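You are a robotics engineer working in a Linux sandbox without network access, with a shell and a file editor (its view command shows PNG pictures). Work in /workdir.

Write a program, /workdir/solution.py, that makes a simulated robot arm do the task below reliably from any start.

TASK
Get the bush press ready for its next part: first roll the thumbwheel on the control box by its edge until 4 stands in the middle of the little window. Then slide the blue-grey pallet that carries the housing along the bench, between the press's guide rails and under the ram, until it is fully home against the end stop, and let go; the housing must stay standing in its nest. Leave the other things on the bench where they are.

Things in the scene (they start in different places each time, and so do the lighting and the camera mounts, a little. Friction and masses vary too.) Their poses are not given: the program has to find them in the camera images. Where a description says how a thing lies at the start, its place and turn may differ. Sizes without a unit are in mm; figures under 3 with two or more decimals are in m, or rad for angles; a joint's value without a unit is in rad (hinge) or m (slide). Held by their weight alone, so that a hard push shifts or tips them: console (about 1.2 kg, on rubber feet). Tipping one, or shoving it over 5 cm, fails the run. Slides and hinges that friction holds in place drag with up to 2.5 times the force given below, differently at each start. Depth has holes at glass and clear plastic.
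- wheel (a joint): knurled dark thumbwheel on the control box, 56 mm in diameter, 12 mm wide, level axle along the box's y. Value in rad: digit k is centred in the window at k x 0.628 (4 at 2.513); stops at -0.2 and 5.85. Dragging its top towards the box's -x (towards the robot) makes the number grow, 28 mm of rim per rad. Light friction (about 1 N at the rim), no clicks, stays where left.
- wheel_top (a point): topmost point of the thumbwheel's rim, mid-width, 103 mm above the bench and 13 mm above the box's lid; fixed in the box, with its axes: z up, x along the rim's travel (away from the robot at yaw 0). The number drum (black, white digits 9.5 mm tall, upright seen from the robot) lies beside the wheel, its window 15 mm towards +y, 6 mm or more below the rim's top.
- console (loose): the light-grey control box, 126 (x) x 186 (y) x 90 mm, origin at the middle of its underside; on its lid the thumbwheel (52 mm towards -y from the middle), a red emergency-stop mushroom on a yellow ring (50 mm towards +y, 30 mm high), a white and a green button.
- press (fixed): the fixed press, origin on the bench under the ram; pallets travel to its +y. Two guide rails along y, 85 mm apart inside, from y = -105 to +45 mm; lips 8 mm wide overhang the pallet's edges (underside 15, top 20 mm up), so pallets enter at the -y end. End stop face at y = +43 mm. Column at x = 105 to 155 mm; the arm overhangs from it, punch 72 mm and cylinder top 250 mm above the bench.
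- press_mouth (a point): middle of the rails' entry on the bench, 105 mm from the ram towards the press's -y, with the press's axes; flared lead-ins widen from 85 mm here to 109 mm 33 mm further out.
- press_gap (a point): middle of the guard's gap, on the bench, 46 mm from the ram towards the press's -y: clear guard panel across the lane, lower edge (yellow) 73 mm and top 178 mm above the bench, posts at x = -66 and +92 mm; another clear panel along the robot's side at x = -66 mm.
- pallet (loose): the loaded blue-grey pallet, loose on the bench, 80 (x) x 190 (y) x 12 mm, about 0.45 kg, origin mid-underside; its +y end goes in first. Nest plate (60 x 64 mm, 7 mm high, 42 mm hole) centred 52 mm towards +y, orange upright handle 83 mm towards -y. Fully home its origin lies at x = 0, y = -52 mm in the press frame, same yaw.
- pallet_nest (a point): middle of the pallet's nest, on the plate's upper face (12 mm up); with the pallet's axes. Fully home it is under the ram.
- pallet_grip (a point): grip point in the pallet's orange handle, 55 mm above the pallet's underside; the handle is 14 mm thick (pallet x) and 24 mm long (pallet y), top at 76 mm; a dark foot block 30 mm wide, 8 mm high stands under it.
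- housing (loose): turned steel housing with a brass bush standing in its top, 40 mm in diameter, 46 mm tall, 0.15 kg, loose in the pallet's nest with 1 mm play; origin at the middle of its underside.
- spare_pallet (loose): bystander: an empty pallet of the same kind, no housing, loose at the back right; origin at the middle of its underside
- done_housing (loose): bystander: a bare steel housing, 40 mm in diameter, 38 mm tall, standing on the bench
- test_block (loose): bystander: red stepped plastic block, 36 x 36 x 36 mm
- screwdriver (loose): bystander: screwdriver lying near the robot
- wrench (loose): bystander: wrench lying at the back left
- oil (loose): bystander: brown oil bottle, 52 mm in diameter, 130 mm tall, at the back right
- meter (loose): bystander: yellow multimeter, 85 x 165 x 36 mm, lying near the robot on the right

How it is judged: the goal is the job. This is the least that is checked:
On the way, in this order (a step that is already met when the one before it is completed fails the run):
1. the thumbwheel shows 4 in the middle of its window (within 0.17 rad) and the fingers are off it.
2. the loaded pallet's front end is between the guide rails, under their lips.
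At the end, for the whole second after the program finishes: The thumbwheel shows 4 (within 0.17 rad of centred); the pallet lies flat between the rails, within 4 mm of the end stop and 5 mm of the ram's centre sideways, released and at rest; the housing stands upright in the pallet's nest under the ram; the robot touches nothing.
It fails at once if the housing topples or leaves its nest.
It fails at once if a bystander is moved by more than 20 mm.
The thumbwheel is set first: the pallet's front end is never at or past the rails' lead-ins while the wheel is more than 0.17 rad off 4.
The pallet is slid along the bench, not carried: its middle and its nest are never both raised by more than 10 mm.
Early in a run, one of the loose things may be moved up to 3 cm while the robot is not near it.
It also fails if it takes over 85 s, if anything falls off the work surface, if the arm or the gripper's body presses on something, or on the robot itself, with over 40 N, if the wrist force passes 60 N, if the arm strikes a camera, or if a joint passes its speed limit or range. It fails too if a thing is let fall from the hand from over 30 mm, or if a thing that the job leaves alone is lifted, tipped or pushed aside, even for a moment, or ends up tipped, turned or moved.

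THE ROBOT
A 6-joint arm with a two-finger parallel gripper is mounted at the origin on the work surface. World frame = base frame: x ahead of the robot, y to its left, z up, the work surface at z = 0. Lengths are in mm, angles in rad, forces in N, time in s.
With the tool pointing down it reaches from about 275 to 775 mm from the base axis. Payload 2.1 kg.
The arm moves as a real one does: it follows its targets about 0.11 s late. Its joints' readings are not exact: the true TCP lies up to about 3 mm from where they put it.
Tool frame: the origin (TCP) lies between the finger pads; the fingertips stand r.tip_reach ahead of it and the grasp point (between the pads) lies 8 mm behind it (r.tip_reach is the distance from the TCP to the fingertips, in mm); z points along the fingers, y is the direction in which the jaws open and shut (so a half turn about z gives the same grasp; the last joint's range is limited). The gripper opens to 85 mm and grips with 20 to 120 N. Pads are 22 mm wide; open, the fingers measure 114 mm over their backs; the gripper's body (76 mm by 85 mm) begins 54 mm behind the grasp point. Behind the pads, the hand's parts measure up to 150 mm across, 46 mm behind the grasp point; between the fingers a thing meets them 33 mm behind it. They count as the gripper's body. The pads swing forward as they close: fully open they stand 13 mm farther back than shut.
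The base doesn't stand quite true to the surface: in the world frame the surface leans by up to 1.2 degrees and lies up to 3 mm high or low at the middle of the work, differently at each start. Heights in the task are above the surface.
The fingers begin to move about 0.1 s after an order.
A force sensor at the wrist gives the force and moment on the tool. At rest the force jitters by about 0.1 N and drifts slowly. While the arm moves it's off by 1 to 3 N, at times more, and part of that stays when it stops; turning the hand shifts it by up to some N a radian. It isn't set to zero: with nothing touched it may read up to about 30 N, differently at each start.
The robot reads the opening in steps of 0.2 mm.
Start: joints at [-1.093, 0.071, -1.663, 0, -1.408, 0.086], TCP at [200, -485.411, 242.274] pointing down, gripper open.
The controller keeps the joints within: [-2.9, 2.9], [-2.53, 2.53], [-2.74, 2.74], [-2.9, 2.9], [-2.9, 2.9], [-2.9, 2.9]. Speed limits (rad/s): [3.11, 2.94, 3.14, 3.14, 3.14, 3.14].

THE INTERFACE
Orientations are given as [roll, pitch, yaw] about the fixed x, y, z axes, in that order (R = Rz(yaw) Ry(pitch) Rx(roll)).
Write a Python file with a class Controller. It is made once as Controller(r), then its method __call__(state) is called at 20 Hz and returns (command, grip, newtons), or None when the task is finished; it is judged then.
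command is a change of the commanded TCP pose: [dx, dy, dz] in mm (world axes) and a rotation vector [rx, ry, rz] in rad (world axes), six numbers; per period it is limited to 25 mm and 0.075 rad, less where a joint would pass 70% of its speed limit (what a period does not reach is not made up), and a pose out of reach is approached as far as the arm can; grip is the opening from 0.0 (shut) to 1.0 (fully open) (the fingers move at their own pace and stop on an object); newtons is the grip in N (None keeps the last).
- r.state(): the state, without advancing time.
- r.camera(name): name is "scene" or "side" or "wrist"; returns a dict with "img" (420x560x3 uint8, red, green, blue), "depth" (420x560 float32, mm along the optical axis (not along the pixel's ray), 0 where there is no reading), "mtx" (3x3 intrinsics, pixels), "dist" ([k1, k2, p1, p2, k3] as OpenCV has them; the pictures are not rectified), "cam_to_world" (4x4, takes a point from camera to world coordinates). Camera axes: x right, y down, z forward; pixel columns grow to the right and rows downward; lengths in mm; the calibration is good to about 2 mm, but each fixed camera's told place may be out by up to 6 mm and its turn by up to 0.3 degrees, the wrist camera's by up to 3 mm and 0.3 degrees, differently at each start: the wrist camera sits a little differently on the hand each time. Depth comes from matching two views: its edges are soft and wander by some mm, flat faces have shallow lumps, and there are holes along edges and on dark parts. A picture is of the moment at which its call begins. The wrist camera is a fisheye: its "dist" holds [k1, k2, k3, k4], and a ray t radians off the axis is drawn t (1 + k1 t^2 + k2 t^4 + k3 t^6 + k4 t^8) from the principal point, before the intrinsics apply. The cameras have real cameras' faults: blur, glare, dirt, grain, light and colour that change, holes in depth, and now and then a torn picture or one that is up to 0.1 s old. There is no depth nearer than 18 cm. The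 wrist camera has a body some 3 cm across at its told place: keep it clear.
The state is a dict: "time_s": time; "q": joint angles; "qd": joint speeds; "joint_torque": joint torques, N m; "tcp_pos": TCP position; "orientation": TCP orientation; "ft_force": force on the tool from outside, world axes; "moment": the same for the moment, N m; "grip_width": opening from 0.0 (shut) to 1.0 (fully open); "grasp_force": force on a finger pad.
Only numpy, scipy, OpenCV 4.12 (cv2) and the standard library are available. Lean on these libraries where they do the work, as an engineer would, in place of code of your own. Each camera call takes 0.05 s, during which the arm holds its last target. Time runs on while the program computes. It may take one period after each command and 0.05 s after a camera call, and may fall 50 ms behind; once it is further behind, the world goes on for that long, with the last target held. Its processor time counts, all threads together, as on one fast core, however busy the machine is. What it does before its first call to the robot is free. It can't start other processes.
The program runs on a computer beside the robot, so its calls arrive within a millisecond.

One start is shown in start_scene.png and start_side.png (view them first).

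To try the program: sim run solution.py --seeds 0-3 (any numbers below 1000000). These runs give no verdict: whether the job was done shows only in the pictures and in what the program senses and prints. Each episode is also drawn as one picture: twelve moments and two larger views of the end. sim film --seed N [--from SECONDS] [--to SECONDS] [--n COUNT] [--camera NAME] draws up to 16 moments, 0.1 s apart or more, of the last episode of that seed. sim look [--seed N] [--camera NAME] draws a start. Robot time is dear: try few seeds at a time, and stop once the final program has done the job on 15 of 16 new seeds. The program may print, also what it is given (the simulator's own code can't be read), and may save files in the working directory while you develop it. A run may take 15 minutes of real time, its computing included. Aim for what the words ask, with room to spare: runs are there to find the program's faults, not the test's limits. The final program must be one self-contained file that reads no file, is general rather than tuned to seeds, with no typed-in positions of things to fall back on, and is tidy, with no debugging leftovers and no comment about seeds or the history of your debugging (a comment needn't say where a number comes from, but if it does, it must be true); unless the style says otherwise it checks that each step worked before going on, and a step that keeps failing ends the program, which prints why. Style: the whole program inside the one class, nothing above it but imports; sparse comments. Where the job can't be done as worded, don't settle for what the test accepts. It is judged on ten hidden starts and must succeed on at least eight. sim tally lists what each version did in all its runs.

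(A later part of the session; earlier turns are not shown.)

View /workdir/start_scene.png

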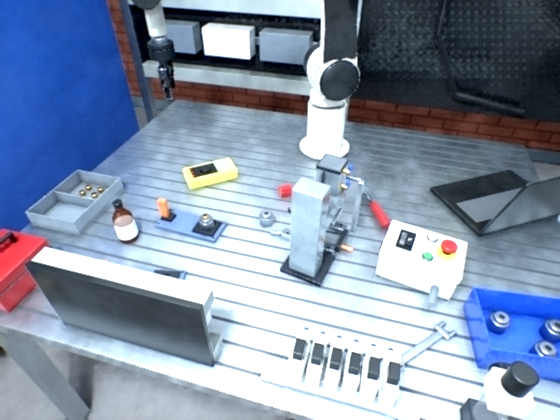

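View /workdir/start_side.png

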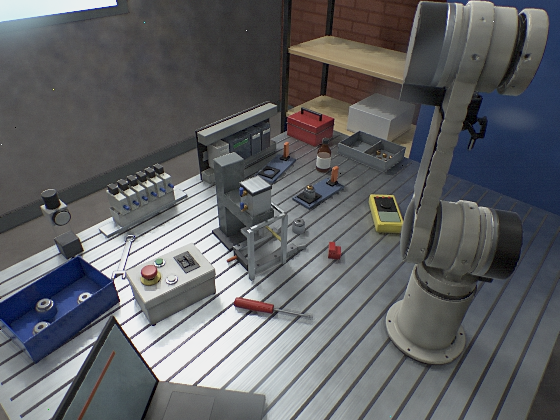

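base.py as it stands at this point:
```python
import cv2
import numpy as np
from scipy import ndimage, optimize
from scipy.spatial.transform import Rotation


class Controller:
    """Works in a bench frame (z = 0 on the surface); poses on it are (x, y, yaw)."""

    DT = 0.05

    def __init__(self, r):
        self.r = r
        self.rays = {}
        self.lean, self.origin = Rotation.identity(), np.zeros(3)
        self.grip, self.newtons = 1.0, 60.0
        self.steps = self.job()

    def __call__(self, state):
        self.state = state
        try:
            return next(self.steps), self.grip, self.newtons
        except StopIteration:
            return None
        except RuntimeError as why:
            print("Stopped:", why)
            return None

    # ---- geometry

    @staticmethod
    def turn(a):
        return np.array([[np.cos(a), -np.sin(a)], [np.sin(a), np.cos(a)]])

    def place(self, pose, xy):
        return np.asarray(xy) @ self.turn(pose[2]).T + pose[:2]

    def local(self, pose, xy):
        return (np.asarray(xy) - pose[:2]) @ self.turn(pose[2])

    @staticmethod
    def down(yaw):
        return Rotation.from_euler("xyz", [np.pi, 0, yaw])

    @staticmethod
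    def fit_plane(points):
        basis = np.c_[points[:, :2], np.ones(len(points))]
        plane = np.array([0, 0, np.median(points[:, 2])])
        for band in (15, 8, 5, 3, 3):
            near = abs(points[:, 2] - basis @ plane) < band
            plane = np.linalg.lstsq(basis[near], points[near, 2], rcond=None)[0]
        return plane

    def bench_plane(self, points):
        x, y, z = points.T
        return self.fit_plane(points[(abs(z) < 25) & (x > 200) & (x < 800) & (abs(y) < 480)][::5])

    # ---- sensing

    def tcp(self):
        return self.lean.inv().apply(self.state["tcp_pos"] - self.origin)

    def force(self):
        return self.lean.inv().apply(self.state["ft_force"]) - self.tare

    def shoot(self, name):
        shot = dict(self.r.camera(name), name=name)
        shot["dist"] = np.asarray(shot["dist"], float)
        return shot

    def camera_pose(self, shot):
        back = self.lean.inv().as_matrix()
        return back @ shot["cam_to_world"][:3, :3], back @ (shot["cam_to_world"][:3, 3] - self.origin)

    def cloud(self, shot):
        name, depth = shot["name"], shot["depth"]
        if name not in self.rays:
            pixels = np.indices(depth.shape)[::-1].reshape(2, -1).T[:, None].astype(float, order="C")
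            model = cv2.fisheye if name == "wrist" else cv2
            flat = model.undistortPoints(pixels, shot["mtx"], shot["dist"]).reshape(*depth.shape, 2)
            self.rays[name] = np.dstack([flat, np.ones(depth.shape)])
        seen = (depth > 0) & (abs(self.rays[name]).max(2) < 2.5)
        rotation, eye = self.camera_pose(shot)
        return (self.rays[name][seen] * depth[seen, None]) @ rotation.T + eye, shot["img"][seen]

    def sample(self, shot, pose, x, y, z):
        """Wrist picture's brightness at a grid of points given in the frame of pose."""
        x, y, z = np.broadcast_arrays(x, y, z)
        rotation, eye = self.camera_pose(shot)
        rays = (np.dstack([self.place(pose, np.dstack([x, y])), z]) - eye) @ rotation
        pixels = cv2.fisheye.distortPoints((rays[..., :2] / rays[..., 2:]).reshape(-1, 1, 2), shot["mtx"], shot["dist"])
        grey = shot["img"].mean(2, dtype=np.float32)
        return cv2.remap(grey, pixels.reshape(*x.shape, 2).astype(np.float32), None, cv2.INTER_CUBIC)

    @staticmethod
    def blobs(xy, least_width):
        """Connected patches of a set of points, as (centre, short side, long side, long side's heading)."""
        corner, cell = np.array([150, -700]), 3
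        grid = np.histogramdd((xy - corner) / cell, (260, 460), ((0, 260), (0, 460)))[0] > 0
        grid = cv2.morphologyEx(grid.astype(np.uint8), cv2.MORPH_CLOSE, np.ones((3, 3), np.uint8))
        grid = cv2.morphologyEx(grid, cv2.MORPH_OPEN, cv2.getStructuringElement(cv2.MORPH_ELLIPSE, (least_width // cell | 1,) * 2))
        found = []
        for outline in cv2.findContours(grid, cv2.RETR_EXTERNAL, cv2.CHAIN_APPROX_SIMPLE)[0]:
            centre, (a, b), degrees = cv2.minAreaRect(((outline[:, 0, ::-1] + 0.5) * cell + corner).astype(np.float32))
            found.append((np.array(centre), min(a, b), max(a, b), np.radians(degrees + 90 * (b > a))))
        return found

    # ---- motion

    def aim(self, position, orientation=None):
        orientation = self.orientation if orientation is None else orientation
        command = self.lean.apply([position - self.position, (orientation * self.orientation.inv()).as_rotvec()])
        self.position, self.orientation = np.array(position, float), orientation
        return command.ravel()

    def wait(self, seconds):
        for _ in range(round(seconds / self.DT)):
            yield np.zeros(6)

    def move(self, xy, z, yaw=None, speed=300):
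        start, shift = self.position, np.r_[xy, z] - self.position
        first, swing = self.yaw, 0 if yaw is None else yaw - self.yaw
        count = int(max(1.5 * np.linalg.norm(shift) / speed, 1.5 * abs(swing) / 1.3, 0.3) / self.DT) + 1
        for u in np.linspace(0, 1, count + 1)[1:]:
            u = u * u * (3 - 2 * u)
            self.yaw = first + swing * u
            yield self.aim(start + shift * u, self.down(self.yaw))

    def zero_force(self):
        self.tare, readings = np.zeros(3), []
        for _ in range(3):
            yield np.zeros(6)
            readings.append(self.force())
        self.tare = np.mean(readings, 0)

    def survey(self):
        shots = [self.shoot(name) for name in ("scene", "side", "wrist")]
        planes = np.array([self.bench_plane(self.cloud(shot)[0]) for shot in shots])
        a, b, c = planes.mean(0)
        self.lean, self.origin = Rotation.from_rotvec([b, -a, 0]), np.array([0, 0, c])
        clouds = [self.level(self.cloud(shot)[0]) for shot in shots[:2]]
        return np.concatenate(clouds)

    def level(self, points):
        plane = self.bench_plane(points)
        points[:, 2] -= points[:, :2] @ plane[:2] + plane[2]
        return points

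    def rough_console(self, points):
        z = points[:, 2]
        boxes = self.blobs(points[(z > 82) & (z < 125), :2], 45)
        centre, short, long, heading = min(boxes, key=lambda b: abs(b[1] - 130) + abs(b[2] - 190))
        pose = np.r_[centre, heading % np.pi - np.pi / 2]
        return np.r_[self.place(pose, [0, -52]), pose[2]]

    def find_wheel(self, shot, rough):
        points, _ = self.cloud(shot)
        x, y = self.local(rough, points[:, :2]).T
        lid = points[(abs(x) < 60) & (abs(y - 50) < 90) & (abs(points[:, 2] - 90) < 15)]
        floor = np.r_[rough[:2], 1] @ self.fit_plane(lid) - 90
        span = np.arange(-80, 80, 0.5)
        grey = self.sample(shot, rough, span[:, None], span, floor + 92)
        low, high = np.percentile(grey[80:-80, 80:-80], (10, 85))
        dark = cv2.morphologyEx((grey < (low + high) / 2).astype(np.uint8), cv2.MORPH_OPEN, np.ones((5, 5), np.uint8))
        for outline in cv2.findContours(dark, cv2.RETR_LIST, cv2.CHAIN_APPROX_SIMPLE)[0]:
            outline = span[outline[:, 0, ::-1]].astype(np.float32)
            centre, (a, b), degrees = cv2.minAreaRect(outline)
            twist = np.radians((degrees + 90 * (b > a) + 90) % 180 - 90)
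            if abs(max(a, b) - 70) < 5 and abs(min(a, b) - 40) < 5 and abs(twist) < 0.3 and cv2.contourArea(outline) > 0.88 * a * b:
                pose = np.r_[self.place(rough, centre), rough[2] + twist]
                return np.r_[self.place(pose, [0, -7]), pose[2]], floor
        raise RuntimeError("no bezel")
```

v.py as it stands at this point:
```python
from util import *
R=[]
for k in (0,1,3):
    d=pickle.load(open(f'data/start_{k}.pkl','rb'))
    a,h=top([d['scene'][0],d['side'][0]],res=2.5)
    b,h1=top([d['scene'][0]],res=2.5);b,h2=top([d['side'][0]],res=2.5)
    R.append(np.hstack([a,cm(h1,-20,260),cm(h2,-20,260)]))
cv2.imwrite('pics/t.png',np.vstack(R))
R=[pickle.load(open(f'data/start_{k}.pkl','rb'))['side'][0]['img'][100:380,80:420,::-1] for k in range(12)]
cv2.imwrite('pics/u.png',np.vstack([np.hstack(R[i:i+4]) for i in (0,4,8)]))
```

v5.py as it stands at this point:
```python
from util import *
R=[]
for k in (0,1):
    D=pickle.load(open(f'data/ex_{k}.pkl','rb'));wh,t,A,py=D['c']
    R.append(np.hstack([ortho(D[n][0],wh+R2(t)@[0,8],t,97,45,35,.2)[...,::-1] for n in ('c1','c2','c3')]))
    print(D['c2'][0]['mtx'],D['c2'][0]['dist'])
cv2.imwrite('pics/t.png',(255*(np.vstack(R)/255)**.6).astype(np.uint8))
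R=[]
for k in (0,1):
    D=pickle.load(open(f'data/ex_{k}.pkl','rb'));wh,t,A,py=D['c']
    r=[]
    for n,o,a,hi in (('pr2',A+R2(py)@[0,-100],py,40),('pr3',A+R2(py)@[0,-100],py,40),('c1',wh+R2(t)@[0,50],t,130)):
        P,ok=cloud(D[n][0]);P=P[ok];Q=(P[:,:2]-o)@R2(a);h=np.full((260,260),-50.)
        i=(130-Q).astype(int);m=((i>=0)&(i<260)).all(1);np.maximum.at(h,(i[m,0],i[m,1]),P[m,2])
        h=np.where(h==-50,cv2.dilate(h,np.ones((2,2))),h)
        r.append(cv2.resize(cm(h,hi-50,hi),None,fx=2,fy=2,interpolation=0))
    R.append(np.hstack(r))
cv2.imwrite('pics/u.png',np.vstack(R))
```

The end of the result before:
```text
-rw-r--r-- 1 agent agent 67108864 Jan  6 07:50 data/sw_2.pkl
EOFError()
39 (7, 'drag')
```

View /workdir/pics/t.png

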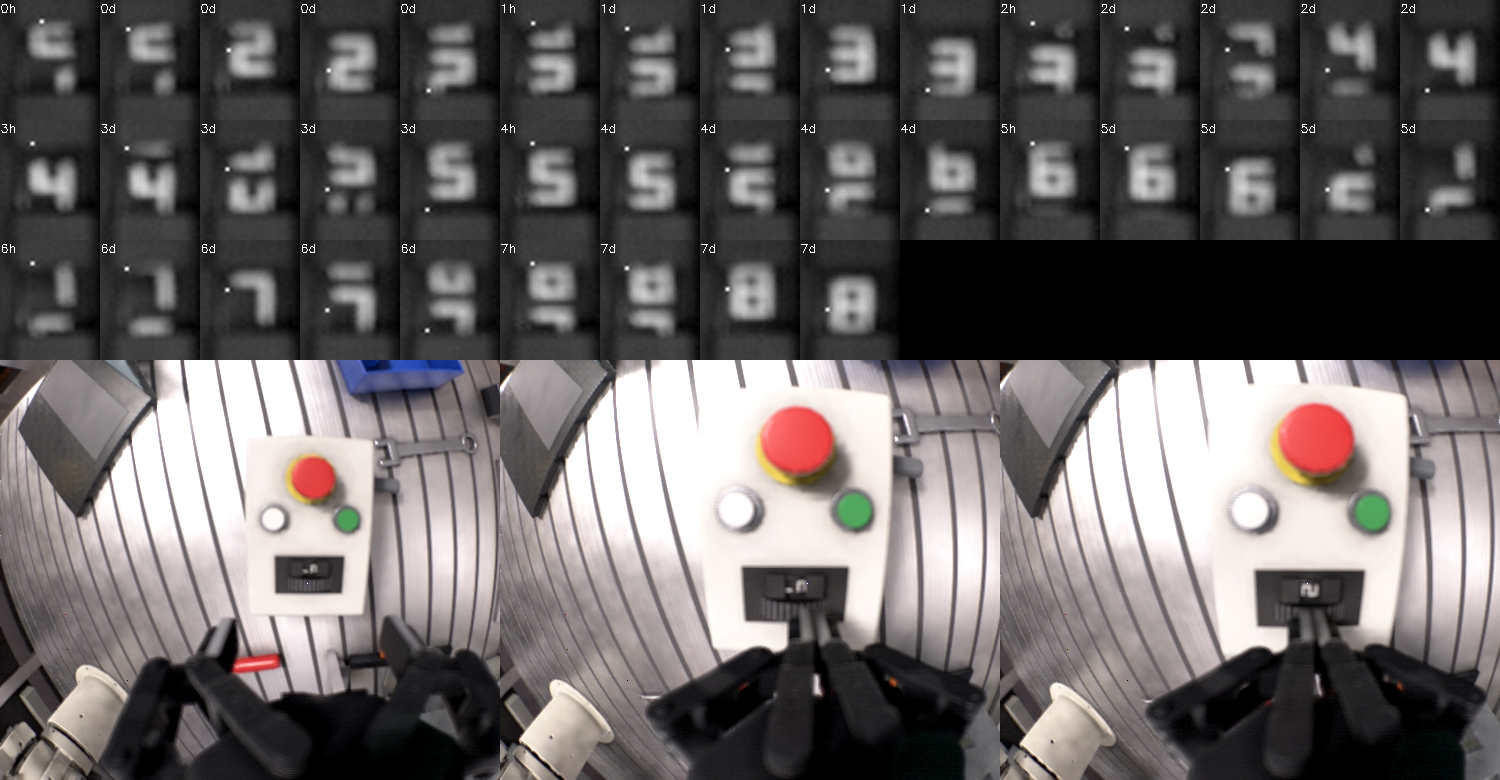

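```bash
cd /workdir; python3 - <<'E'
s=open('base.py').read()
s=s.replace('''        grey = shot["img"].mean(2, dtype=np.float32)
''','''        grey = shot["img"].mean(2, dtype=np.float32)
        ring = np.ones((3, 3), np.uint8)
        ring[1, 1] = 0
        grey = np.clip(grey, cv2.erode(grey, ring), cv2.dilate(grey, ring))  # removes stuck pixels
''')
open('base.py','w').write(s)
E
cat > v8.py <<'E'
from base import *
import pickle,sys
c=Controller.__new__(Controller)
def edge(span,prof):
    g=ndimage.gaussian_filter1d(prof,3,order=1,mode='nearest');g=np.clip(g-g.max()*.6,0,None);return (span@g)/g.sum()
def patch(sh,w,fl):
    sp=np.arange(-6,6,.2)
    ys=np.arange(8,22.)
    a=edge(sp,c.sample(sh,w,(35+sp)[:,None],ys,fl+92).mean(1));b=edge(sp,c.sample(sh,w,(-35-sp)[:,None],ys,fl+92).mean(1))
    e=edge(sp,c.sample(sh,w,np.arange(-18,18.),(27+sp)[:,None],fl+92).mean(1))
    w=np.r_[c.place(w,[(a-b)/2,e]),w[2]]
    ph=np.arange(-30,31)[:,None]*.01
    return c.sample(sh,w,20*np.sin(ph),15+np.arange(-30,31)*.2,fl+75+20*np.cos(ph)),(a,b,e)
Ps=[]
for k in (1,3):
    D=pickle.load(open(f'data/sw_{k}.pkl','rb'));c.lean=D['lean'];c.origin=D['origin']
    for kk,n,sh,x in D['shots'][:11 if k==1 else 99]:
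        p,e=patch(sh,D['w'],D['fl']);Ps.append((p,n,x[0],e))
SEG=["abcdef","bc","abdeg","abcdg","bcfg","acdfg","acdefg","abc","abcdefg","abcdfg"]
def strip(H,W,s,sig,gam):
    u=(np.arange(628*4)*.05)[:,None];v=np.arange(-160,161)*.05
    im=np.zeros((len(u),len(v)),np.float32)
    h=(H-s)/2;w=(W-s)/2
    box=dict(a=(h,h,-w,w),g=(0,0,-w,w),d=(-h,-h,-w,w),b=(0,h,-w,-w),c=(-h,0,-w,-w),f=(0,h,w,w),e=(-h,0,w,w))
    for k,S in enumerate(SEG):
        uu=(u-k*12.56+62.8)%125.6-62.8
        for q in S:
            a,b,cc,d=box[q];im=np.maximum(im,np.clip((np.minimum(uu-a,b-uu)+s/2)/.05+.5,0,1)*np.clip((np.minimum(v-cc,d-v)+s/2)/.05+.5,0,1))
    im=ndimage.gaussian_filter(im[::4,::4],sig/.2,mode='wrap')
    return np.pad((im+.05)**gam,((30,30),(0,0)),'wrap').astype(np.float32)
def sc(x,pr=False):
    S=strip(*x);t=0
    for p,n,xx,e in Ps:
        M=cv2.matchTemplate(S,p,cv2.TM_CCOEFF_NORMED);m=M.max(1);i=m.argmax();t+=m[i]
        if pr:
            far=abs((np.arange(628)-i+314)%628-314)>25
            print(n,round(xx,1),np.round(e,1),i/100,round(m[i],3),(M[i].argmax()-10)*.2,'2nd',np.argmax(m*far)/100,round((m*far).max(),3))
    return -t/len(Ps)
r=optimize.minimize(sc,[9.5,8,1.8,.7,.7],method='Nelder-Mead',options=dict(maxfev=150));print(r.x,r.fun);sc(r.x,1)
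E
python3 v8.py
```

```text
[9.41468892 7.2214907  1.80197402 0.93211608 0.60157687] -0.9431523680686951
hover -7.9 [-0.5 -0.7 -0.2] 0.97 0.966 0.0 2nd 4.74 0.798
drag -4.8 [-0.5 -0.7 -0.1] 0.86 0.951 0.2 2nd 4.64 0.806
drag -0.1 [-0.5 -0.7 -0.1] 0.67 0.937 0.2 2nd 4.46 0.693
drag 4.6 [-0.5 -0.7 -0.1] 0.56 0.9 0.2 2nd 4.3 0.703
drag 7.9 [-0.4 -0.7 -0.2] 0.38 0.958 0.0 2nd 4.15 0.945
hover -7.9 [-0.5 -0.7 -0.1] 0.38 0.969 0.2 2nd 4.15 0.952
drag -4.8 [-0.5 -0.7 -0.1] 0.27 0.964 0.2 2nd 4.04 0.846
drag -0.1 [-0.5 -0.7 -0.1] 0.11 0.928 0.0 2nd 5.1 0.851
drag 4.6 [-0.5 -0.7 -0.1] 6.24 0.95 0.2 2nd 4.99 0.89
drag 7.9 [-0.4 -0.7 -0.1] 6.12 0.889 0.2 2nd 4.87 0.826
hover -7.9 [-0.5 -0.7 -0.1] 6.11 0.93 0.2 2nd 4.86 0.859
hover 8.0 [-0.4 -0.7 -0.2] 0.97 0.951 0.0 2nd 4.48 0.819
drag 6.9 [-0.4 -0.7 -0.1] 1.01 0.964 0.0 2nd 4.78 0.773
drag 2.7 [-0.5 -0.7 -0.1] 1.16 0.932 0.0 2nd 4.95 0.84
drag -1.3 [-0.5 -0.7 -0.1] 1.29 0.967 0.0 2nd 5.05 0.897
drag -5.4 [-0.5 -0.7 -0.1] 1.43 0.928 0.0 2nd 5.19 0.855
hover 8.0 [-0.5 -0.7 -0.1] 1.49 0.942 0.2 2nd 5.25 0.906
drag 7.0 [-1.  -0.2 -0.2] 1.5 0.928 0.2 2nd 5.27 0.89
drag 2.8 [-0.5 -0.7 -0.2] 1.68 0.962 0.0 2nd 5.45 0.914
drag -1.2 [-0.5 -0.7 -0.1] 1.83 0.94 0.2 2nd 5.61 0.916
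drag -5.3 [-0.5 -0.7 -0.2] 1.96 0.945 0.2 2nd 5.72 0.907
hover 8.0 [-0.5 -0.7 -0.1] 2.03 0.899 0.2 2nd 3.91 0.803
drag 7.0 [-0.5 -0.7 -0.2] 2.06 0.95 0.0 2nd 3.94 0.874
drag 2.8 [-0.5 -0.7 -0.2] 2.21 0.937 0.0 2nd 0.32 0.79
drag -1.3 [-0.5 -0.7 -0.2] 2.38 0.934 0.0 2nd 5.51 0.783
drag -5.3 [-0.5 -0.7 -0.2] 2.51 0.964 0.2 2nd 5.65 0.72
hover 8.0 [-0.5 -0.7 -0.1] 2.57 0.943 0.2 2nd 5.72 0.718
drag 7.1 [-0.5 -0.7 -0.2] 2.6 0.953 0.2 2nd 5.77 0.78
drag 2.9 [-0.5 -0.7 -0.2] 2.76 0.93 0.0 2nd 5.29 0.884
drag -1.1 [-0.5 -0.7 -0.2] 2.93 0.933 0.2 2nd 3.57 0.825
drag -5.2 [-0.5 -0.7 -0.2] 3.06 0.959 0.0 2nd 3.7 0.927
hover 8.0 [-0.5 -0.7 -0.1] 3.12 0.967 0.0 2nd 3.75 0.935
drag 7.0 [-0.5 -0.7 -0.2] 3.16 0.974 0.0 2nd 3.79 0.942
drag 2.8 [-0.5 -0.7 -0.2] 3.31 0.919 0.0 2nd 5.82 0.891
drag -1.3 [-0.5 -0.7 -0.2] 3.47 0.879 0.0 2nd 5.58 0.844
drag -5.3 [-0.5 -0.7 -0.2] 3.61 0.942 0.0 2nd 4.86 0.904
hover 8.0 [-0.5 -0.7 -0.1] 3.69 0.938 0.0 2nd 4.95 0.903
drag 7.1 [-0.5 -0.7 -0.2] 3.71 0.96 0.0 2nd 4.97 0.921
drag 2.9 [-0.5 -0.7 -0.2] 3.84 0.964 0.0 2nd 5.08 0.925
drag -1.2 [-0.5 -0.7 -0.2] 3.98 0.94 0.0 2nd 2.09 0.876
drag -5.2 [-0.5 -0.7 -0.2] 4.13 0.934 0.0 2nd 0.35 0.913
hover 8.0 [-0.5 -0.7 -0.1] 4.19 0.941 0.2 2nd 0.43 0.936
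drag 7.0 [-0.5 -0.7 -0.2] 0.46 0.948 0.0 2nd 4.22 0.943
drag 2.8 [-0.5 -0.7 -0.2] 4.39 0.959 0.2 2nd 0.6 0.79
drag -1.3 [-0.5 -0.7 -0.2] 4.53 0.939 0.0 2nd 2.48 0.784
drag -5.3 [-0.5 -0.7 -0.2] 4.68 0.952 0.0 2nd 1.15 0.779
hover 8.0 [-0.5 -0.7 -0.1] 4.75 0.95 0.2 2nd 1.61 0.861
drag 7.1 [-0.5 -0.7 -0.2] 4.79 0.957 0.0 2nd 1.64 0.908
drag 2.9 [-0.5 -0.7 -0.2] 4.96 0.936 0.0 2nd 1.18 0.92
drag -1.1 [-0.5 -0.7 -0.2] 5.07 0.953 0.0 2nd 3.82 0.922
```

```bash
cd /workdir; cat > solution.py <<'E'
import cv2
import numpy as np
from scipy import ndimage, optimize
from scipy.spatial.transform import Rotation


class Controller:
    """Sets the thumbwheel to 4, then slides the loaded pallet home in the press.

    Works in a bench frame (z = 0 on the surface, mm); a pose on the bench is (x, y, yaw).
    """

    DT = 0.05
    CRUISE_Z = 305  # the fingertips clear the press
    WHEEL_GOAL = 2.513
    RIM_RADIUS = 28
    RIM_TOP = 103
    ROLL_FORCE = 7.0
    HANDLE = (0, -83)
    GATE_Y, HOME_Y = -252, -52  # pallet's origin in the press frame
    SEGMENTS = ("abcdef", "bc", "abdeg", "abcdg", "bcfg", "acdfg", "acdefg", "abc", "abcdefg", "abcdfg")

    def __init__(self, r):
        self.r = r
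        self.rays = {}
        self.lean, self.origin = Rotation.identity(), np.zeros(3)
        self.tare = np.zeros(3)
        self.grip, self.newtons = 1.0, 80.0
        self.strip = self.draw_drum()
        rails = [(20, self.box(side * 46, -30, 23, 150)) for side in (-1, 1)]
        flare = np.array([[42.5, -105], [54.5, -138], [60, -136], [48.5, -105]])
        self.press_relief = self.draw_relief([(14, flare), (14, flare * [-1, 1])] + rails)
        self.pallet_relief = self.draw_relief(
            [(12, self.box(0, 0, 80, 190)), (19, self.box(0, 52, 60, 64)), (20, self.box(0, -80, 30, 30))])
        self.steps = self.job()

    def __call__(self, state):
        self.state = state
        try:
            return next(self.steps), self.grip, self.newtons
        except StopIteration:
            return None
        except RuntimeError as why:
            print("Stopped:", why)
            return None

    def job(self):
        self.level_frame()
        self.position = self.tcp()
        self.orientation = self.lean.inv() * Rotation.from_euler("xyz", self.state["orientation"])
        self.yaw = self.state["orientation"][2]
        wheel, press = yield from self.look("the control box and the press", self.survey)
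        yield from self.set_wheel(wheel)
        yield from self.load_press(press)
        print("Done: the wheel shows 4 and the pallet is home.")

    # ---- geometry and models

    @staticmethod
    def turn(angle):
        return np.array([[np.cos(angle), -np.sin(angle)], [np.sin(angle), np.cos(angle)]])

    def place(self, pose, xy):
        return np.asarray(xy) @ self.turn(pose[2]).T + pose[:2]

    def local(self, pose, xy):
        return (np.asarray(xy) - pose[:2]) @ self.turn(pose[2])

    def shifted(self, pose, xy):
        return np.r_[self.place(pose, xy), pose[2]]

    @staticmethod
    def box(x, y, width, length):
        return np.array([[-1, -1], [1, -1], [1, 1], [-1, 1]]) * [width / 2, length / 2] + [x, y]

    @staticmethod
    def draw_relief(parts):
        """Height maps, soft to sharp, of (height, outline) parts: 2 cells per mm, origin at cell 400."""
        relief = np.zeros((801, 801), np.float32)
        for height, outline in parts:
            cv2.fillPoly(relief, [np.round(outline[:, ::-1] * 2 + 400).astype(np.int32)], height)
        return [cv2.GaussianBlur(relief, (0, 0), sigma) for sigma in (14, 5, 2)]

    def draw_drum(self):
        """The number drum unrolled as the camera sees it: one row per 0.01 rad, columns of 0.2 mm."""
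        h, w = 3.8, 2.7
        bars = dict(a=(h, h, -w, w), g=(0, 0, -w, w), d=(-h, -h, -w, w),
                    b=(0, h, -w, -w), c=(-h, 0, -w, -w), f=(0, h, w, w), e=(-h, 0, w, w))
        along, across = np.arange(628)[:, None] * 0.2, np.arange(-40, 41) * 0.2
        strip = np.zeros((628, 81))
        for digit, lit in enumerate(self.SEGMENTS):
            u = (along - digit * 12.56 + 62.8) % 125.6 - 62.8
            for u0, u1, v0, v1 in (bars[name] for name in lit):
                inside = np.minimum(np.minimum(u - u0, u1 - u), np.minimum(across - v0, v1 - across)) + 0.9
                strip = np.maximum(strip, np.clip(inside / 0.2 + 0.5, 0, 1))
        strip = (ndimage.gaussian_filter(strip, 4.5, mode="wrap") + 0.05) ** 0.6
        return np.pad(strip, ((30, 30), (0, 0)), "wrap").astype(np.float32)

    # ---- sensing

    def tcp(self):
        return self.lean.inv().apply(self.state["tcp_pos"] - self.origin)

    def force(self):
        return self.lean.inv().apply(self.state["ft_force"]) - self.tare

    def zero_force(self):
        readings = []
        for _ in range(3):
            yield np.zeros(6)
            readings.append(self.force())
        self.tare = self.tare + np.mean(readings, 0)

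    def shoot(self, name="wrist"):
        shot = dict(self.r.camera(name), name=name)
        shot["dist"] = np.asarray(shot["dist"], float)
        return shot

    def look(self, what, finder, *args):
        for _ in range(5):
            found = finder(*args)
            yield np.zeros(6)
            if found is not None:
                return found
            yield from self.wait(0.2)
        raise RuntimeError(f"cannot make out {what}")

    def camera_pose(self, shot):
        back = self.lean.inv().as_matrix()
        return back @ shot["cam_to_world"][:3, :3], back @ (shot["cam_to_world"][:3, 3] - self.origin)

    def cloud(self, shot):
        name, depth = shot["name"], shot["depth"]
        if name not in self.rays:
            pixels = np.indices(depth.shape)[::-1].reshape(2, -1).T[:, None].astype(float, order="C")
            model = cv2.fisheye if name == "wrist" else cv2
            flat = model.undistortPoints(pixels, shot["mtx"], shot["dist"]).reshape(*depth.shape, 2)
            self.rays[name] = np.dstack([flat, np.ones(depth.shape)])
        seen = (depth > 0) & (np.linalg.norm(self.rays[name], axis=2) < 2.2)
        rotation, eye = self.camera_pose(shot)
        return (self.rays[name][seen] * depth[seen, None]) @ rotation.T + eye

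    def sample(self, shot, pose, x, y, z):
        """The wrist picture's brightness at a grid of points given in the frame of pose."""
        x, y, z = np.broadcast_arrays(x, y, z)
        rotation, eye = self.camera_pose(shot)
        rays = (np.dstack([self.place(pose, np.dstack([x, y])), z]) - eye) @ rotation
        flat = (rays[..., :2] / rays[..., 2:]).reshape(-1, 1, 2)
        pixels = cv2.fisheye.distortPoints(flat, shot["mtx"], shot["dist"]).reshape(*x.shape, 2)
        grey = cv2.cvtColor(shot["img"], cv2.COLOR_RGB2GRAY).astype(np.float32)
        ring = np.array([[1, 1, 1], [1, 0, 1], [1, 1, 1]], np.uint8)
        grey = np.clip(grey, cv2.erode(grey, ring), cv2.dilate(grey, ring))  # removes stuck pixels
        return cv2.remap(grey, pixels.astype(np.float32), None, cv2.INTER_CUBIC)

    @staticmethod
    def fit_plane(points):
        if len(points) < 100:
            raise RuntimeError("too few depth readings to fit a surface")
        basis = np.c_[points[:, :2], np.ones(len(points))]
        plane = np.array([0, 0, np.median(points[:, 2])])
        for band in (15, 8, 5, 3, 3):
            near = abs(points[:, 2] - basis @ plane) < band
            plane = np.linalg.lstsq(basis[near], points[near, 2], rcond=None)[0]
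        return plane

    def bench_plane(self, points):
        x, y, z = points.T
        return self.fit_plane(points[(abs(z) < 25) & (x > 200) & (x < 800) & (abs(y) < 520)][::5])

    def level_frame(self):
        planes = [self.bench_plane(self.cloud(self.shoot(name))) for name in ("scene", "side", "wrist")]
        a, b, c = np.mean(planes, 0)
        self.lean, self.origin = Rotation.from_rotvec([b, -a, 0]), np.array([0, 0, c])

    def scan(self, name="wrist"):
        """Points with their heights above the bench as this picture sees it, and that plane."""
        points = self.cloud(self.shoot(name))
        plane = self.bench_plane(points)
        points[:, 2] -= points[:, :2] @ plane[:2] + plane[2]
        return points, plane

    @staticmethod
    def blobs(points, low, high, least_width):
        """Patches between two heights, as (centre, short side, long side, long side's heading)."""
        corner, cell = np.array([150, -700]), 3
        xy = points[(points[:, 2] > low) & (points[:, 2] < high), :2]
        grid = np.histogramdd((xy - corner) / cell, (260, 460), ((0, 260), (0, 460)))[0] > 0
        grid = cv2.morphologyEx(grid.astype(np.uint8), cv2.MORPH_CLOSE, np.ones((3, 3), np.uint8))
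        disc = cv2.getStructuringElement(cv2.MORPH_ELLIPSE, (least_width // cell | 1,) * 2)
        grid = cv2.morphologyEx(grid, cv2.MORPH_OPEN, disc)
        found = []
        for outline in cv2.findContours(grid, cv2.RETR_EXTERNAL, cv2.CHAIN_APPROX_SIMPLE)[0]:
            centre, (a, b), degrees = cv2.minAreaRect(((outline[:, 0, ::-1] + 0.5) * cell + corner).astype(np.float32))
            found.append((np.array(centre), min(a, b), max(a, b), np.radians(degrees + 90 * (b > a))))
        return found

    def fit_relief(self, points, pose, reliefs, window):
        """Refines pose on the low points in window (x, y, width, length); also the share of the model that agrees."""
        inside = (abs(self.local(pose, points[:, :2]) - window[:2]) < np.array(window[2:]) / 2).all(1)
        points = points[inside & (points[:, 2] < 26)]
        if len(points) < 500:
            return pose, 0.0
        points = points[::len(points) // 6000 + 1]

        def heights(pose, relief):
            return ndimage.map_coordinates(relief, self.local(pose, points[:, :2]).T * 2 + 400, order=1)

        for relief in reliefs:
            pose = optimize.least_squares(lambda p: heights(p, relief) - points[:, 2], pose, loss="soft_l1",
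                                          f_scale=3, x_scale=[1, 1, 0.01], max_nfev=12).x
        model = heights(pose, reliefs[-1])
        raised = model > 10
        return pose, np.sum(raised & (abs(model - points[:, 2]) < 4)) / max(raised.sum(), 200)

    def survey(self):
        """Rough poses of the wheel and the press from the fixed cameras."""
        points = np.concatenate([self.scan(name)[0] for name in ("scene", "side")])
        lids = [b for b in self.blobs(points, 82, 125, 45) if 105 < b[1] < 165 and 160 < b[2] < 230]
        tops = [b[0] for b in self.blobs(points, 243, 268, 27) if 35 < b[1] and b[2] < 110]
        presses = [(ram, column - ram) for ram in tops for column in tops
                   if column[0] > ram[0] and abs(np.linalg.norm(column - ram) - 130) < 20]
        if not lids or not presses:
            return None
        centre, _, _, heading = min(lids, key=lambda b: abs(b[1] - 130) + abs(b[2] - 190))
        ram, (dx, dy) = presses[0]
        return self.shifted(np.r_[centre, heading % np.pi - np.pi / 2], [0, -52]), np.r_[ram, np.arctan2(dy, dx)]

    # ---- motion

    def aim(self, position, yaw=None):
        self.yaw = self.yaw if yaw is None else yaw
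        orientation = Rotation.from_euler("xyz", [np.pi, 0, self.yaw])
        command = self.lean.apply([position - self.position, (orientation * self.orientation.inv()).as_rotvec()])
        self.position, self.orientation = np.array(position, float), orientation
        return command.ravel()

    def wait(self, seconds):
        for _ in range(round(seconds / self.DT)):
            yield np.zeros(6)

    def ramp(self, seconds):
        u = np.linspace(0, 1, int(max(seconds, 0.25) / self.DT) + 2)[1:]
        return u * u * (3 - 2 * u)

    def move(self, xy, z, yaw=None, speed=300, force_limit=np.inf):
        start, shift = self.position, np.r_[xy, z] - self.position
        first, swing = self.yaw, 0 if yaw is None else yaw - self.yaw
        for u in self.ramp(1.5 * max(np.linalg.norm(shift) / speed, abs(swing) / 1.3)):
            yield self.aim(start + shift * u, first + swing * u)
            if np.linalg.norm(self.force()) > force_limit:
                yield from self.move(start[:2], start[2])
                raise RuntimeError("the hand met something in its way")

    def settle(self):
        """Waits for the arm, and makes up any motion that the controller left out."""
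        goal = self.position
        for _ in range(3):
            yield from self.wait(0.35)
            if np.linalg.norm(self.tcp() - goal) < 3:
                return
            yield from self.wait(0.3)
            self.position = self.tcp()
            self.orientation = self.lean.inv() * Rotation.from_euler("xyz", self.state["orientation"])
            yield from self.move(goal[:2], goal[2], speed=100)
        raise RuntimeError("the arm does not reach its target")

    @staticmethod
    def within(xy, radius):
        return xy * min(1, radius / np.linalg.norm(xy))

    def press_step(self, xy, load, yaw=None):
        """One period towards xy, regulating the height so as to bear down with load."""
        rise = np.clip(0.025 * (self.force()[2] - load), -0.25, 0.4)
        return self.aim(np.r_[xy, self.position[2] + rise], yaw)

    # ---- thumbwheel

    def find_wheel(self, rough):
        """The wheel's pose from the dark 70 x 40 bezel round it, and the bench's height under it."""
        shot = self.shoot()
        points = self.cloud(shot)
        x, y = self.local(rough, points[:, :2]).T
        lid = points[(abs(x) < 70) & (abs(y - 50) < 100) & (abs(points[:, 2] - 90) < 15)]
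        floor = np.r_[rough[:2], 1] @ self.fit_plane(lid) - 90
        span = np.arange(-100, 100, 0.5)
        grey = self.sample(shot, rough, span[:, None], span, floor + 92)
        low, high = np.percentile(grey[100:-100, 100:-100], (5, 85))
        for share in (0.5, 0.4, 0.6, 0.3, 0.7, 0.2, 0.8):
            dark = (grey < low + share * (high - low)).astype(np.uint8)
            dark = cv2.morphologyEx(dark, cv2.MORPH_OPEN, np.ones((5, 5), np.uint8))
            for outline in cv2.findContours(dark, cv2.RETR_LIST, cv2.CHAIN_APPROX_SIMPLE)[0]:
                outline = span[outline[:, 0, ::-1]].astype(np.float32)
                centre, (a, b), degrees = cv2.minAreaRect(outline)
                twist = np.radians((degrees + 90 * (b > a) + 90) % 180 - 90)
                right_size = abs(max(a, b) - 70) < 4 and abs(min(a, b) - 40) < 4
                if right_size and abs(twist) < 0.4 and cv2.contourArea(outline) > 0.88 * a * b:
                    return self.shifted(np.r_[self.place(rough, centre), rough[2] + twist], [0, -7]), floor
        return None

    def read_window(self, wheel, floor):
        """Match of the window with the drum for each 0.01 rad, and the wheel's pose in the same picture."""
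        shot, span, z = self.shoot(), np.arange(-7, 7, 0.2)[:, None], floor + 92

        def edge(x, y):
            slope = ndimage.gaussian_filter1d(self.sample(shot, wheel, x, y, z).mean(1), 3, order=1, mode="nearest")
            weight = np.clip(slope - 0.6 * slope.max(), 0, None)
            return span[:, 0] @ weight / max(weight.sum(), 1e-6)

        far, near = edge(35 + span, np.arange(6, 22)), edge(-35 - span, np.arange(6, 22))
        if abs(far + near) > 3.5:
            return None
        wheel = self.shifted(wheel, [(far - near) / 2, edge(np.arange(-18, 19), 27 + span)])
        angle, across = np.arange(-30, 31)[:, None] * 0.01, 15 + np.arange(-30, 31) * 0.2
        patch = self.sample(shot, wheel, 20 * np.sin(angle), across, floor + 75 + 20 * np.cos(angle))
        match = cv2.matchTemplate(self.strip, patch, cv2.TM_CCOEFF_NORMED).max(1)
        return (match, wheel) if match.max() > 0.6 else None

    def stroke(self, wheel, rim, travel):
        """Rolls the rim by travel along the box's x with the shut fingertips; gives the travel made and the rim's TCP height."""
        start = self.place(wheel, [-travel / 2, 0])
        yield from self.move(start, self.position[2], speed=80)
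        yield from self.wait(0.1)
        yield from self.zero_force()
        while self.force()[2] < 2.5:
            if self.position[2] < rim - 8:
                raise RuntimeError("the fingertips do not find the wheel's rim")
            yield self.aim(self.position - [0, 0, 0.28])
        for _ in range(5):
            yield self.press_step(start, self.ROLL_FORCE)
        first = self.tcp()
        for u in np.r_[self.ramp(abs(travel) / 18), np.ones(4)]:
            yield self.press_step(self.place(wheel, [(u - 0.5) * travel, 0]), self.ROLL_FORCE)
            if np.linalg.norm(self.force()[:2]) > 8:  # the wheel is at a stop
                break
        last = self.tcp()
        yield from self.move(self.position[:2], last[2] + 2.5)
        yield from self.wait(0.2)
        return self.local(wheel, last[:2])[0] - self.local(wheel, first[:2])[0], last[2]

    def set_wheel(self, rough):
        # With the jaws along the rim's travel the hand is narrow towards the press and the window stays in view.
        yield from self.move(self.position[:2], self.CRUISE_Z)
        yield from self.move(self.within(rough[:2], 620), self.CRUISE_Z, rough[2] + np.pi / 2)
        yield from self.move(rough[:2], 210)
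        yield from self.settle()
        wheel, floor = yield from self.look("the thumbwheel", self.find_wheel, rough)
        rim = floor + self.RIM_TOP + self.r.tip_reach
        self.grip = 0.0
        yield from self.move(wheel[:2], rim + 25, wheel[2] + np.pi / 2, speed=200)
        yield from self.settle()
        yield from self.zero_force()
        yield from self.move(wheel[:2], rim + 6, speed=60, force_limit=10)
        yield from self.wait(0.25)

        # Two half digits can pass for another pair, so the readings are pooled from stroke to stroke.
        values = (np.arange(628) * 0.01 + 0.3) % 6.28 - 0.3
        belief = np.zeros(628)
        for _ in range(13):
            match = np.zeros(628)
            for _ in range(2):
                reading, wheel = yield from self.look("the number in the window", self.read_window, wheel, floor)
                match += reading / 2
            belief += match
            value = values[belief.argmax()]
            sure = belief.max() - belief[abs(values - value) > 0.3].max() > 0.06
            error = self.WHEEL_GOAL - value
            if sure and abs(error) < 0.05 and abs(values[match.argmax()] - self.WHEEL_GOAL) < 0.05:
                break
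            reach = 18 if sure else 7
            travel = -np.sign(error) * np.clip(abs(error) * self.RIM_RADIUS + 0.6, 0 if sure else 4, reach)
            made, rim = yield from self.stroke(wheel, rim, travel)
            belief = np.roll(belief, round(-100 * made / self.RIM_RADIUS))
            belief = 0.7 * ndimage.maximum_filter1d(belief, 21, mode="wrap")
        else:
            raise RuntimeError("the thumbwheel does not come to 4")
        yield from self.move(self.position[:2], 210)
        self.grip = 1.0
        yield from self.move(self.within(self.position[:2], 620), self.CRUISE_Z)

    # ---- pallet

    def find_press(self, rough):
        points, _ = self.scan()
        mouth = (0, -90, 150, 130)
        for offset in ([0, 0], [10, 0], [-10, 0], [0, 12], [0, -12]):
            pose, agreement = self.fit_relief(points, self.shifted(rough, offset), self.press_relief, mouth)
            if agreement > 0.8 and abs(pose[2] - rough[2]) < 0.15:
                return pose, points
        return None

    def find_pallet(self):
        """The pallet that carries a housing, the bench's height under its handle, and the scan."""
        points, plane = self.scan()
        handles = [b[0] for b in self.blobs(points, 66, 84, 3) if 10 < b[2] < 45]
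        housings = [b[0] for b in self.blobs(points, 38, 63, 15) if 20 < b[2] < 60]
        fits = []
        for handle in handles:
            for housing in housings:
                dx, dy = housing - handle
                if abs(np.hypot(dx, dy) - 135) < 15:
                    guess = self.shifted(np.r_[handle, np.arctan2(-dx, dy)], np.negative(self.HANDLE))
                    fits.append(self.fit_relief(points, guess, self.pallet_relief, (0, 0, 116, 226)))
        pose, agreement = max(fits, key=lambda fit: fit[1], default=(None, 0))
        if agreement < 0.8:
            return None
        return pose, np.r_[self.place(pose, self.HANDLE), 1] @ plane, points

    def find_handle(self, press):
        """Where the top of the pallet's handle is, from where it is when the pallet is home."""
        points, _ = self.scan()
        xy = self.local(press, points[abs(points[:, 2] - 76) < 4, :2]) - self.HANDLE - [0, self.HOME_Y]
        xy = xy[(abs(xy) < [30, 45]).all(1)]
        return np.percentile(xy, (3, 97), axis=0).mean(0) if len(xy) > 30 else None

    def plan_slide(self, start, goal, points):
        """A smooth run of pallet poses that keeps the pallet and the hand away from everything else."""
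        corner, cell, shape = np.array([100, -800]), 4, (220, 330)
        points = points[(abs(self.local(start, points[:, :2])) > [50, 105]).any(1)]
        bodies = []
        for height, corners in ((7, self.box(0, 0, 80, 190)), (85, self.box(0, -110, 150, 140))):
            xy = (points[points[:, 2] > height, :2] - corner) / cell
            free = np.histogramdd(xy, shape, [(0, n) for n in shape])[0] < 3
            distance = cv2.distanceTransform(free.astype(np.uint8), cv2.DIST_L2, 5) * cell - cell / 2
            outline = np.linspace(corners, np.roll(corners, 1, 0), 14, endpoint=False).reshape(-1, 2)
            bodies.append((distance, outline @ [1, 1j]))
        u = np.linspace(0, 1, 50)[:, None]
        straight, modes = start + (goal - start) * u, np.sin(np.pi * u * [1, 2, 3]) / [1, 2, 4]

        def route(bends):
            paths = straight + modes @ (bends * [1, 1, 0.006])
            gaps = []
            for distance, outline in bodies:
                at = paths[..., :1] + 1j * paths[..., 1:2] + np.exp(1j * paths[..., 2:]) * outline
                cells = [(at.real - corner[0]) / cell - 0.5, (at.imag - corner[1]) / cell - 0.5]
                gaps.append(ndimage.map_coordinates(distance, cells, order=1).min(-1))
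            return paths, np.minimum(*gaps)

        best, rng = np.zeros((3, 3)), np.random.default_rng(0)
        for spread in (70, 50, 30, 20, 10, 5):
            bends = best + spread * rng.normal(size=(40, 3, 3)) * (np.arange(40) > 0)[:, None, None]
            crowding = np.clip(25 - route(bends)[1], 0, None) ** 3
            best = bends[np.argmin(crowding.mean(1) + 0.01 * (bends ** 2).sum((1, 2)))]
        path, gaps = route(best)
        if gaps.min() < min(6, gaps[0] - 1):
            raise RuntimeError("there is no clear way for the pallet to the press")
        return path

    def grasp(self, pallet, floor):
        # The camera's side of the hand faces away from the press.
        handle, height = self.place(pallet, self.HANDLE), floor + 55 - 8
        self.grip = 0.55
        yield from self.move(handle, 150, pallet[2] - np.pi / 2)
        yield from self.settle()
        yield from self.zero_force()
        yield from self.move(handle, height, speed=130, force_limit=12)
        yield from self.settle()
        yield from self.zero_force()
        self.grip = 0.0
        for _ in range(20):
            yield self.press_step(handle, min(self.force()[2], 2.0))
        self.check_grip()

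    def check_grip(self):
        if abs(self.state["grip_width"] * 85 - 14) > 4:
            raise RuntimeError("the fingers do not hold the pallet's handle")

    def slide(self, path):
        steps = np.diff(path, axis=0)
        along = np.r_[0, np.cumsum(np.linalg.norm(steps[:, :2], axis=1) + 120 * abs(steps[:, 2]) + 1e-6)]
        for u in np.r_[self.ramp(max(along[-1] / 70, 1.0)), np.ones(4)]:
            pose = np.array([np.interp(u * along[-1], along, column) for column in path.T])
            yield self.press_step(self.place(pose, self.HANDLE), 1.5, pose[2] - np.pi / 2)
            if np.linalg.norm(self.force()) > 25:
                raise RuntimeError("the pallet is caught on its way to the press")
        self.check_grip()

    def push_home(self, press):
        """Pushes the held pallet up the lane, yielding sideways to the rails, until it meets the end stop."""
        x, y = self.local(press, self.position[:2])
        home = self.HOME_Y + self.HANDLE[1]
        free_run, drag, speed = [], np.zeros(2), 0.0
        for _ in range(4):
            while y < home + 12:
                force = self.force()[:2] @ self.turn(press[2])
                if y < home - 172:  # the front end is short of the narrow part of the lead-ins
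                    free_run.append(force)
                    drag = np.mean(free_run[-8:], 0)
                side, ahead = force - drag
                if ahead < (-9 if y > home - 10 else -15):
                    break
                x += np.clip(0.06 * (side - np.clip(side, -1.5, 1.5)), -0.6, 0.6)
                wanted = 10 if y > home - 10 else 28 if y < home - 135 else np.clip(2 * (home - 10 - y), 10, 45)
                speed = min(speed + 6, wanted * np.clip(1 + (ahead + 3) / 15, 0.3, 1))
                y += speed * self.DT
                yield self.press_step(self.place(press, [x, y]), 1.5, press[2] - np.pi / 2)
            else:
                raise RuntimeError("the pallet does not meet the end stop")
            if y > home - 8:
                break
            speed = 0.0
            for _ in range(15):
                y -= 0.8
                yield self.press_step(self.place(press, [x, y]), 3.0)
        else:
            raise RuntimeError("the pallet keeps jamming in the rails")
        for _ in range(12):  # ease off, so that nothing springs when the fingers open
            side, ahead = self.force()[:2] @ self.turn(press[2]) - drag
            x, y = x + 0.03 * side, y + 0.03 * (ahead + 3)
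            yield self.press_step(self.place(press, [x, y]), 1.0)

    def release(self):
        self.grip = 0.5
        yield from self.wait(0.8)
        if self.state["grip_width"] < 0.35:
            raise RuntimeError("the fingers do not open")
        yield from self.move(self.position[:2], 130, speed=150)
        self.grip = 1.0

    def load_press(self, rough):
        lookout = self.within(self.place(rough, [0, -135]), 680)
        yield from self.move(self.within(lookout, 620), self.CRUISE_Z, rough[2] - np.pi / 2)
        yield from self.move(lookout, 205)
        yield from self.settle()
        press, near_press = yield from self.look("the press's rails", self.find_press, rough)

        yield from self.move(self.within(self.place(press, [0, -330]), 600), 290)
        yield from self.settle()
        pallet, _, overview = yield from self.look("the loaded pallet", self.find_pallet)
        yield from self.move(self.within(self.place(pallet, [0, 10]), 680), 205, pallet[2] - np.pi / 2)
        yield from self.settle()
        pallet, floor, near_pallet = yield from self.look("the loaded pallet", self.find_pallet)
        gate = self.shifted(press, [0, self.GATE_Y])
        path = self.plan_slide(pallet, gate, np.concatenate([near_press, overview, near_pallet]))

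        yield from self.grasp(pallet, floor)
        yield from self.slide(path)
        for _ in range(2):
            yield from self.push_home(press)
            yield from self.release()
            yield from self.move(lookout, 205, rough[2] - np.pi / 2)
            yield from self.settle()
            offset = yield from self.look("the pallet's handle at the press", self.find_handle, press)
            if abs(offset[0]) < 5 and offset[1] > -3:
                return
            if self.state["time_s"] > 72:
                break
            yield from self.grasp(self.shifted(press, offset + [0, self.HOME_Y]), floor)
        else:
            yield from self.release()
        raise RuntimeError(f"the pallet is not home: off by {offset.round(1)} mm")
E
cat > off.py <<'E'
from solution import *
import pickle,time
class R:
    tip_reach=11
    def camera(s,n): return s.d[n]
r=R()
for k in range(12):
    d=pickle.load(open(f'data/start_{k}.pkl','rb'));r.d={n:d[n][0] for n in('scene','side','wrist')}
    c=Controller(r);t=time.time();c.level_frame();o=c.survey();print(k,np.round(o,2).tolist(),round(time.time()-t,2))
A=[];b=[]
for k,s in ((0,0),(1,4)):
    d=pickle.load(open(f'data/start_{s}.pkl','rb'));r.d={n:d[n][0] for n in('scene','side','wrist')}
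    c=Controller(r);c.level_frame();w,p=c.survey()
    of=c.fit_relief
    def f(*a):
        o=of(*a);print('   fit',o[0].round(3),round(o[1],3));return o
    c.fit_relief=f
    D=pickle.load(open(f'data/ex_{k}.pkl','rb'));pts=[]
    for n in ('pr1','pr2','pr3'):
        r.d['wrist']=D[n][0];t=time.time();o=c.find_press(p);print(n,time.time()-t)
        if n=='pr2':pr=o[0];pts.append(o[1])
    for n in ('pal','pal2'):
        r.d['wrist']=D[n][0];t=time.time();o=c.find_pallet();print(n,o[1],time.time()-t);pts.append(o[2])
    t=time.time();pa=c.plan_slide(o[0],c.shifted(pr,[0,-252]),np.concatenate(pts));print(pa[::12].round(2),time.time()-t)
    for n in D:
        if n not in('c','fixed'):
            st=D[n][1];q=st['q'];P=st['tcp_pos']
            A+=[[np.sin(q[1]),np.sin(q[1]-q[2]),0],[np.cos(q[1]),np.cos(q[1]-q[2]),1]];b+=[np.hypot(*P[:2]),P[2]]
print(np.linalg.lstsq(np.array(A),np.array(b))[:2])
E
OMP_NUM_THREADS=1 python3 off.py
```

```text
0 [[508.1, 249.65, -0.21], [578.21, 3.32, -0.21]] 0.19
1 [[459.75, 342.52, 0.1], [587.59, 76.43, 0.14]] 0.18
2 [[416.46, 304.19, -0.14], [505.15, 106.77, -0.18]] 0.19
3 [[457.32, 189.58, -0.4], [632.43, 135.72, -0.01]] 0.2
4 [[517.61, 262.06, -0.31], [601.44, 91.71, -0.19]] 0.2
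5 [[431.76, 280.27, -0.32], [582.0, 167.0, -0.09]] 0.17
6 [[523.59, 205.74, -0.36], [586.5, 62.0, -0.07]] 0.18
7 [[515.74, 424.37, 0.3], [572.43, 243.02, -0.13]] 0.17
8 [[482.68, 292.59, -0.17], [489.0, 161.0, 0.06]] 0.17
9 [[486.21, 216.25, -0.17], [641.58, 85.94, 0.08]] 0.17
10 [[517.46, 373.45, 0.17], [564.16, 167.11, -0.19]] 0.17
11 [[388.5, 223.24, -0.22], [531.45, 48.35, -0.22]] 0.16
   fit [ 5.82317e+02  2.73600e+00 -2.01000e-01] 0.826
pr1 0.06329083442687988
   fit [ 5.81695e+02  2.43400e+00 -1.94000e-01] 0.877
pr2 0.052542924880981445
   fit [ 5.81445e+02  2.91700e+00 -1.87000e-01] 0.91
pr3 0.047823190689086914
   fit [ 5.36087e+02 -3.41905e+02  1.14000e-01] 0.969
pal 2.1645443949687984 0.05227041244506836
   fit [ 789.115 -308.518   -1.748] 0.446
   fit [ 5.35475e+02 -3.41851e+02  1.12000e-01] 0.973
pal2 2.308402009062219 0.09493255615234375
[[ 5.3547e+02 -3.4185e+02  1.1000e-01]
 [ 5.3490e+02 -3.1809e+02  4.0000e-02]
 [ 5.3433e+02 -2.9434e+02 -4.0000e-02]
 [ 5.3376e+02 -2.7058e+02 -1.1000e-01]
 [ 5.3319e+02 -2.4682e+02 -1.9000e-01]] 0.08252620697021484
   fit [ 6.04194e+02  9.23510e+01 -1.79000e-01] 0.862
pr1 0.06731224060058594
   fit [ 6.03224e+02  9.24860e+01 -1.71000e-01] 0.89
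pr2 0.059107303619384766
   fit [ 6.01835e+02  9.26060e+01 -1.58000e-01] 0.919
pr3 0.05756330490112305
   fit [ 5.36818e+02 -1.77314e+02 -5.60000e-02] 0.968
pal -0.4419676964330619 0.049489498138427734
   fit [ 5.36697e+02 -1.77636e+02 -5.90000e-02] 0.967
pal2 -0.6132641232859339 0.05397939682006836
[[ 5.3670e+02 -1.7764e+02 -6.0000e-02]
 [ 5.4249e+02 -1.7230e+02 -9.0000e-02]
 [ 5.4828e+02 -1.6696e+02 -1.1000e-01]
 [ 5.5407e+02 -1.6162e+02 -1.4000e-01]
 [ 5.5985e+02 -1.5628e+02 -1.7000e-01]] 0.08291888236999512
(array([347.10386495, 507.06666272, -21.45457875]), array([2.40820879]))
```

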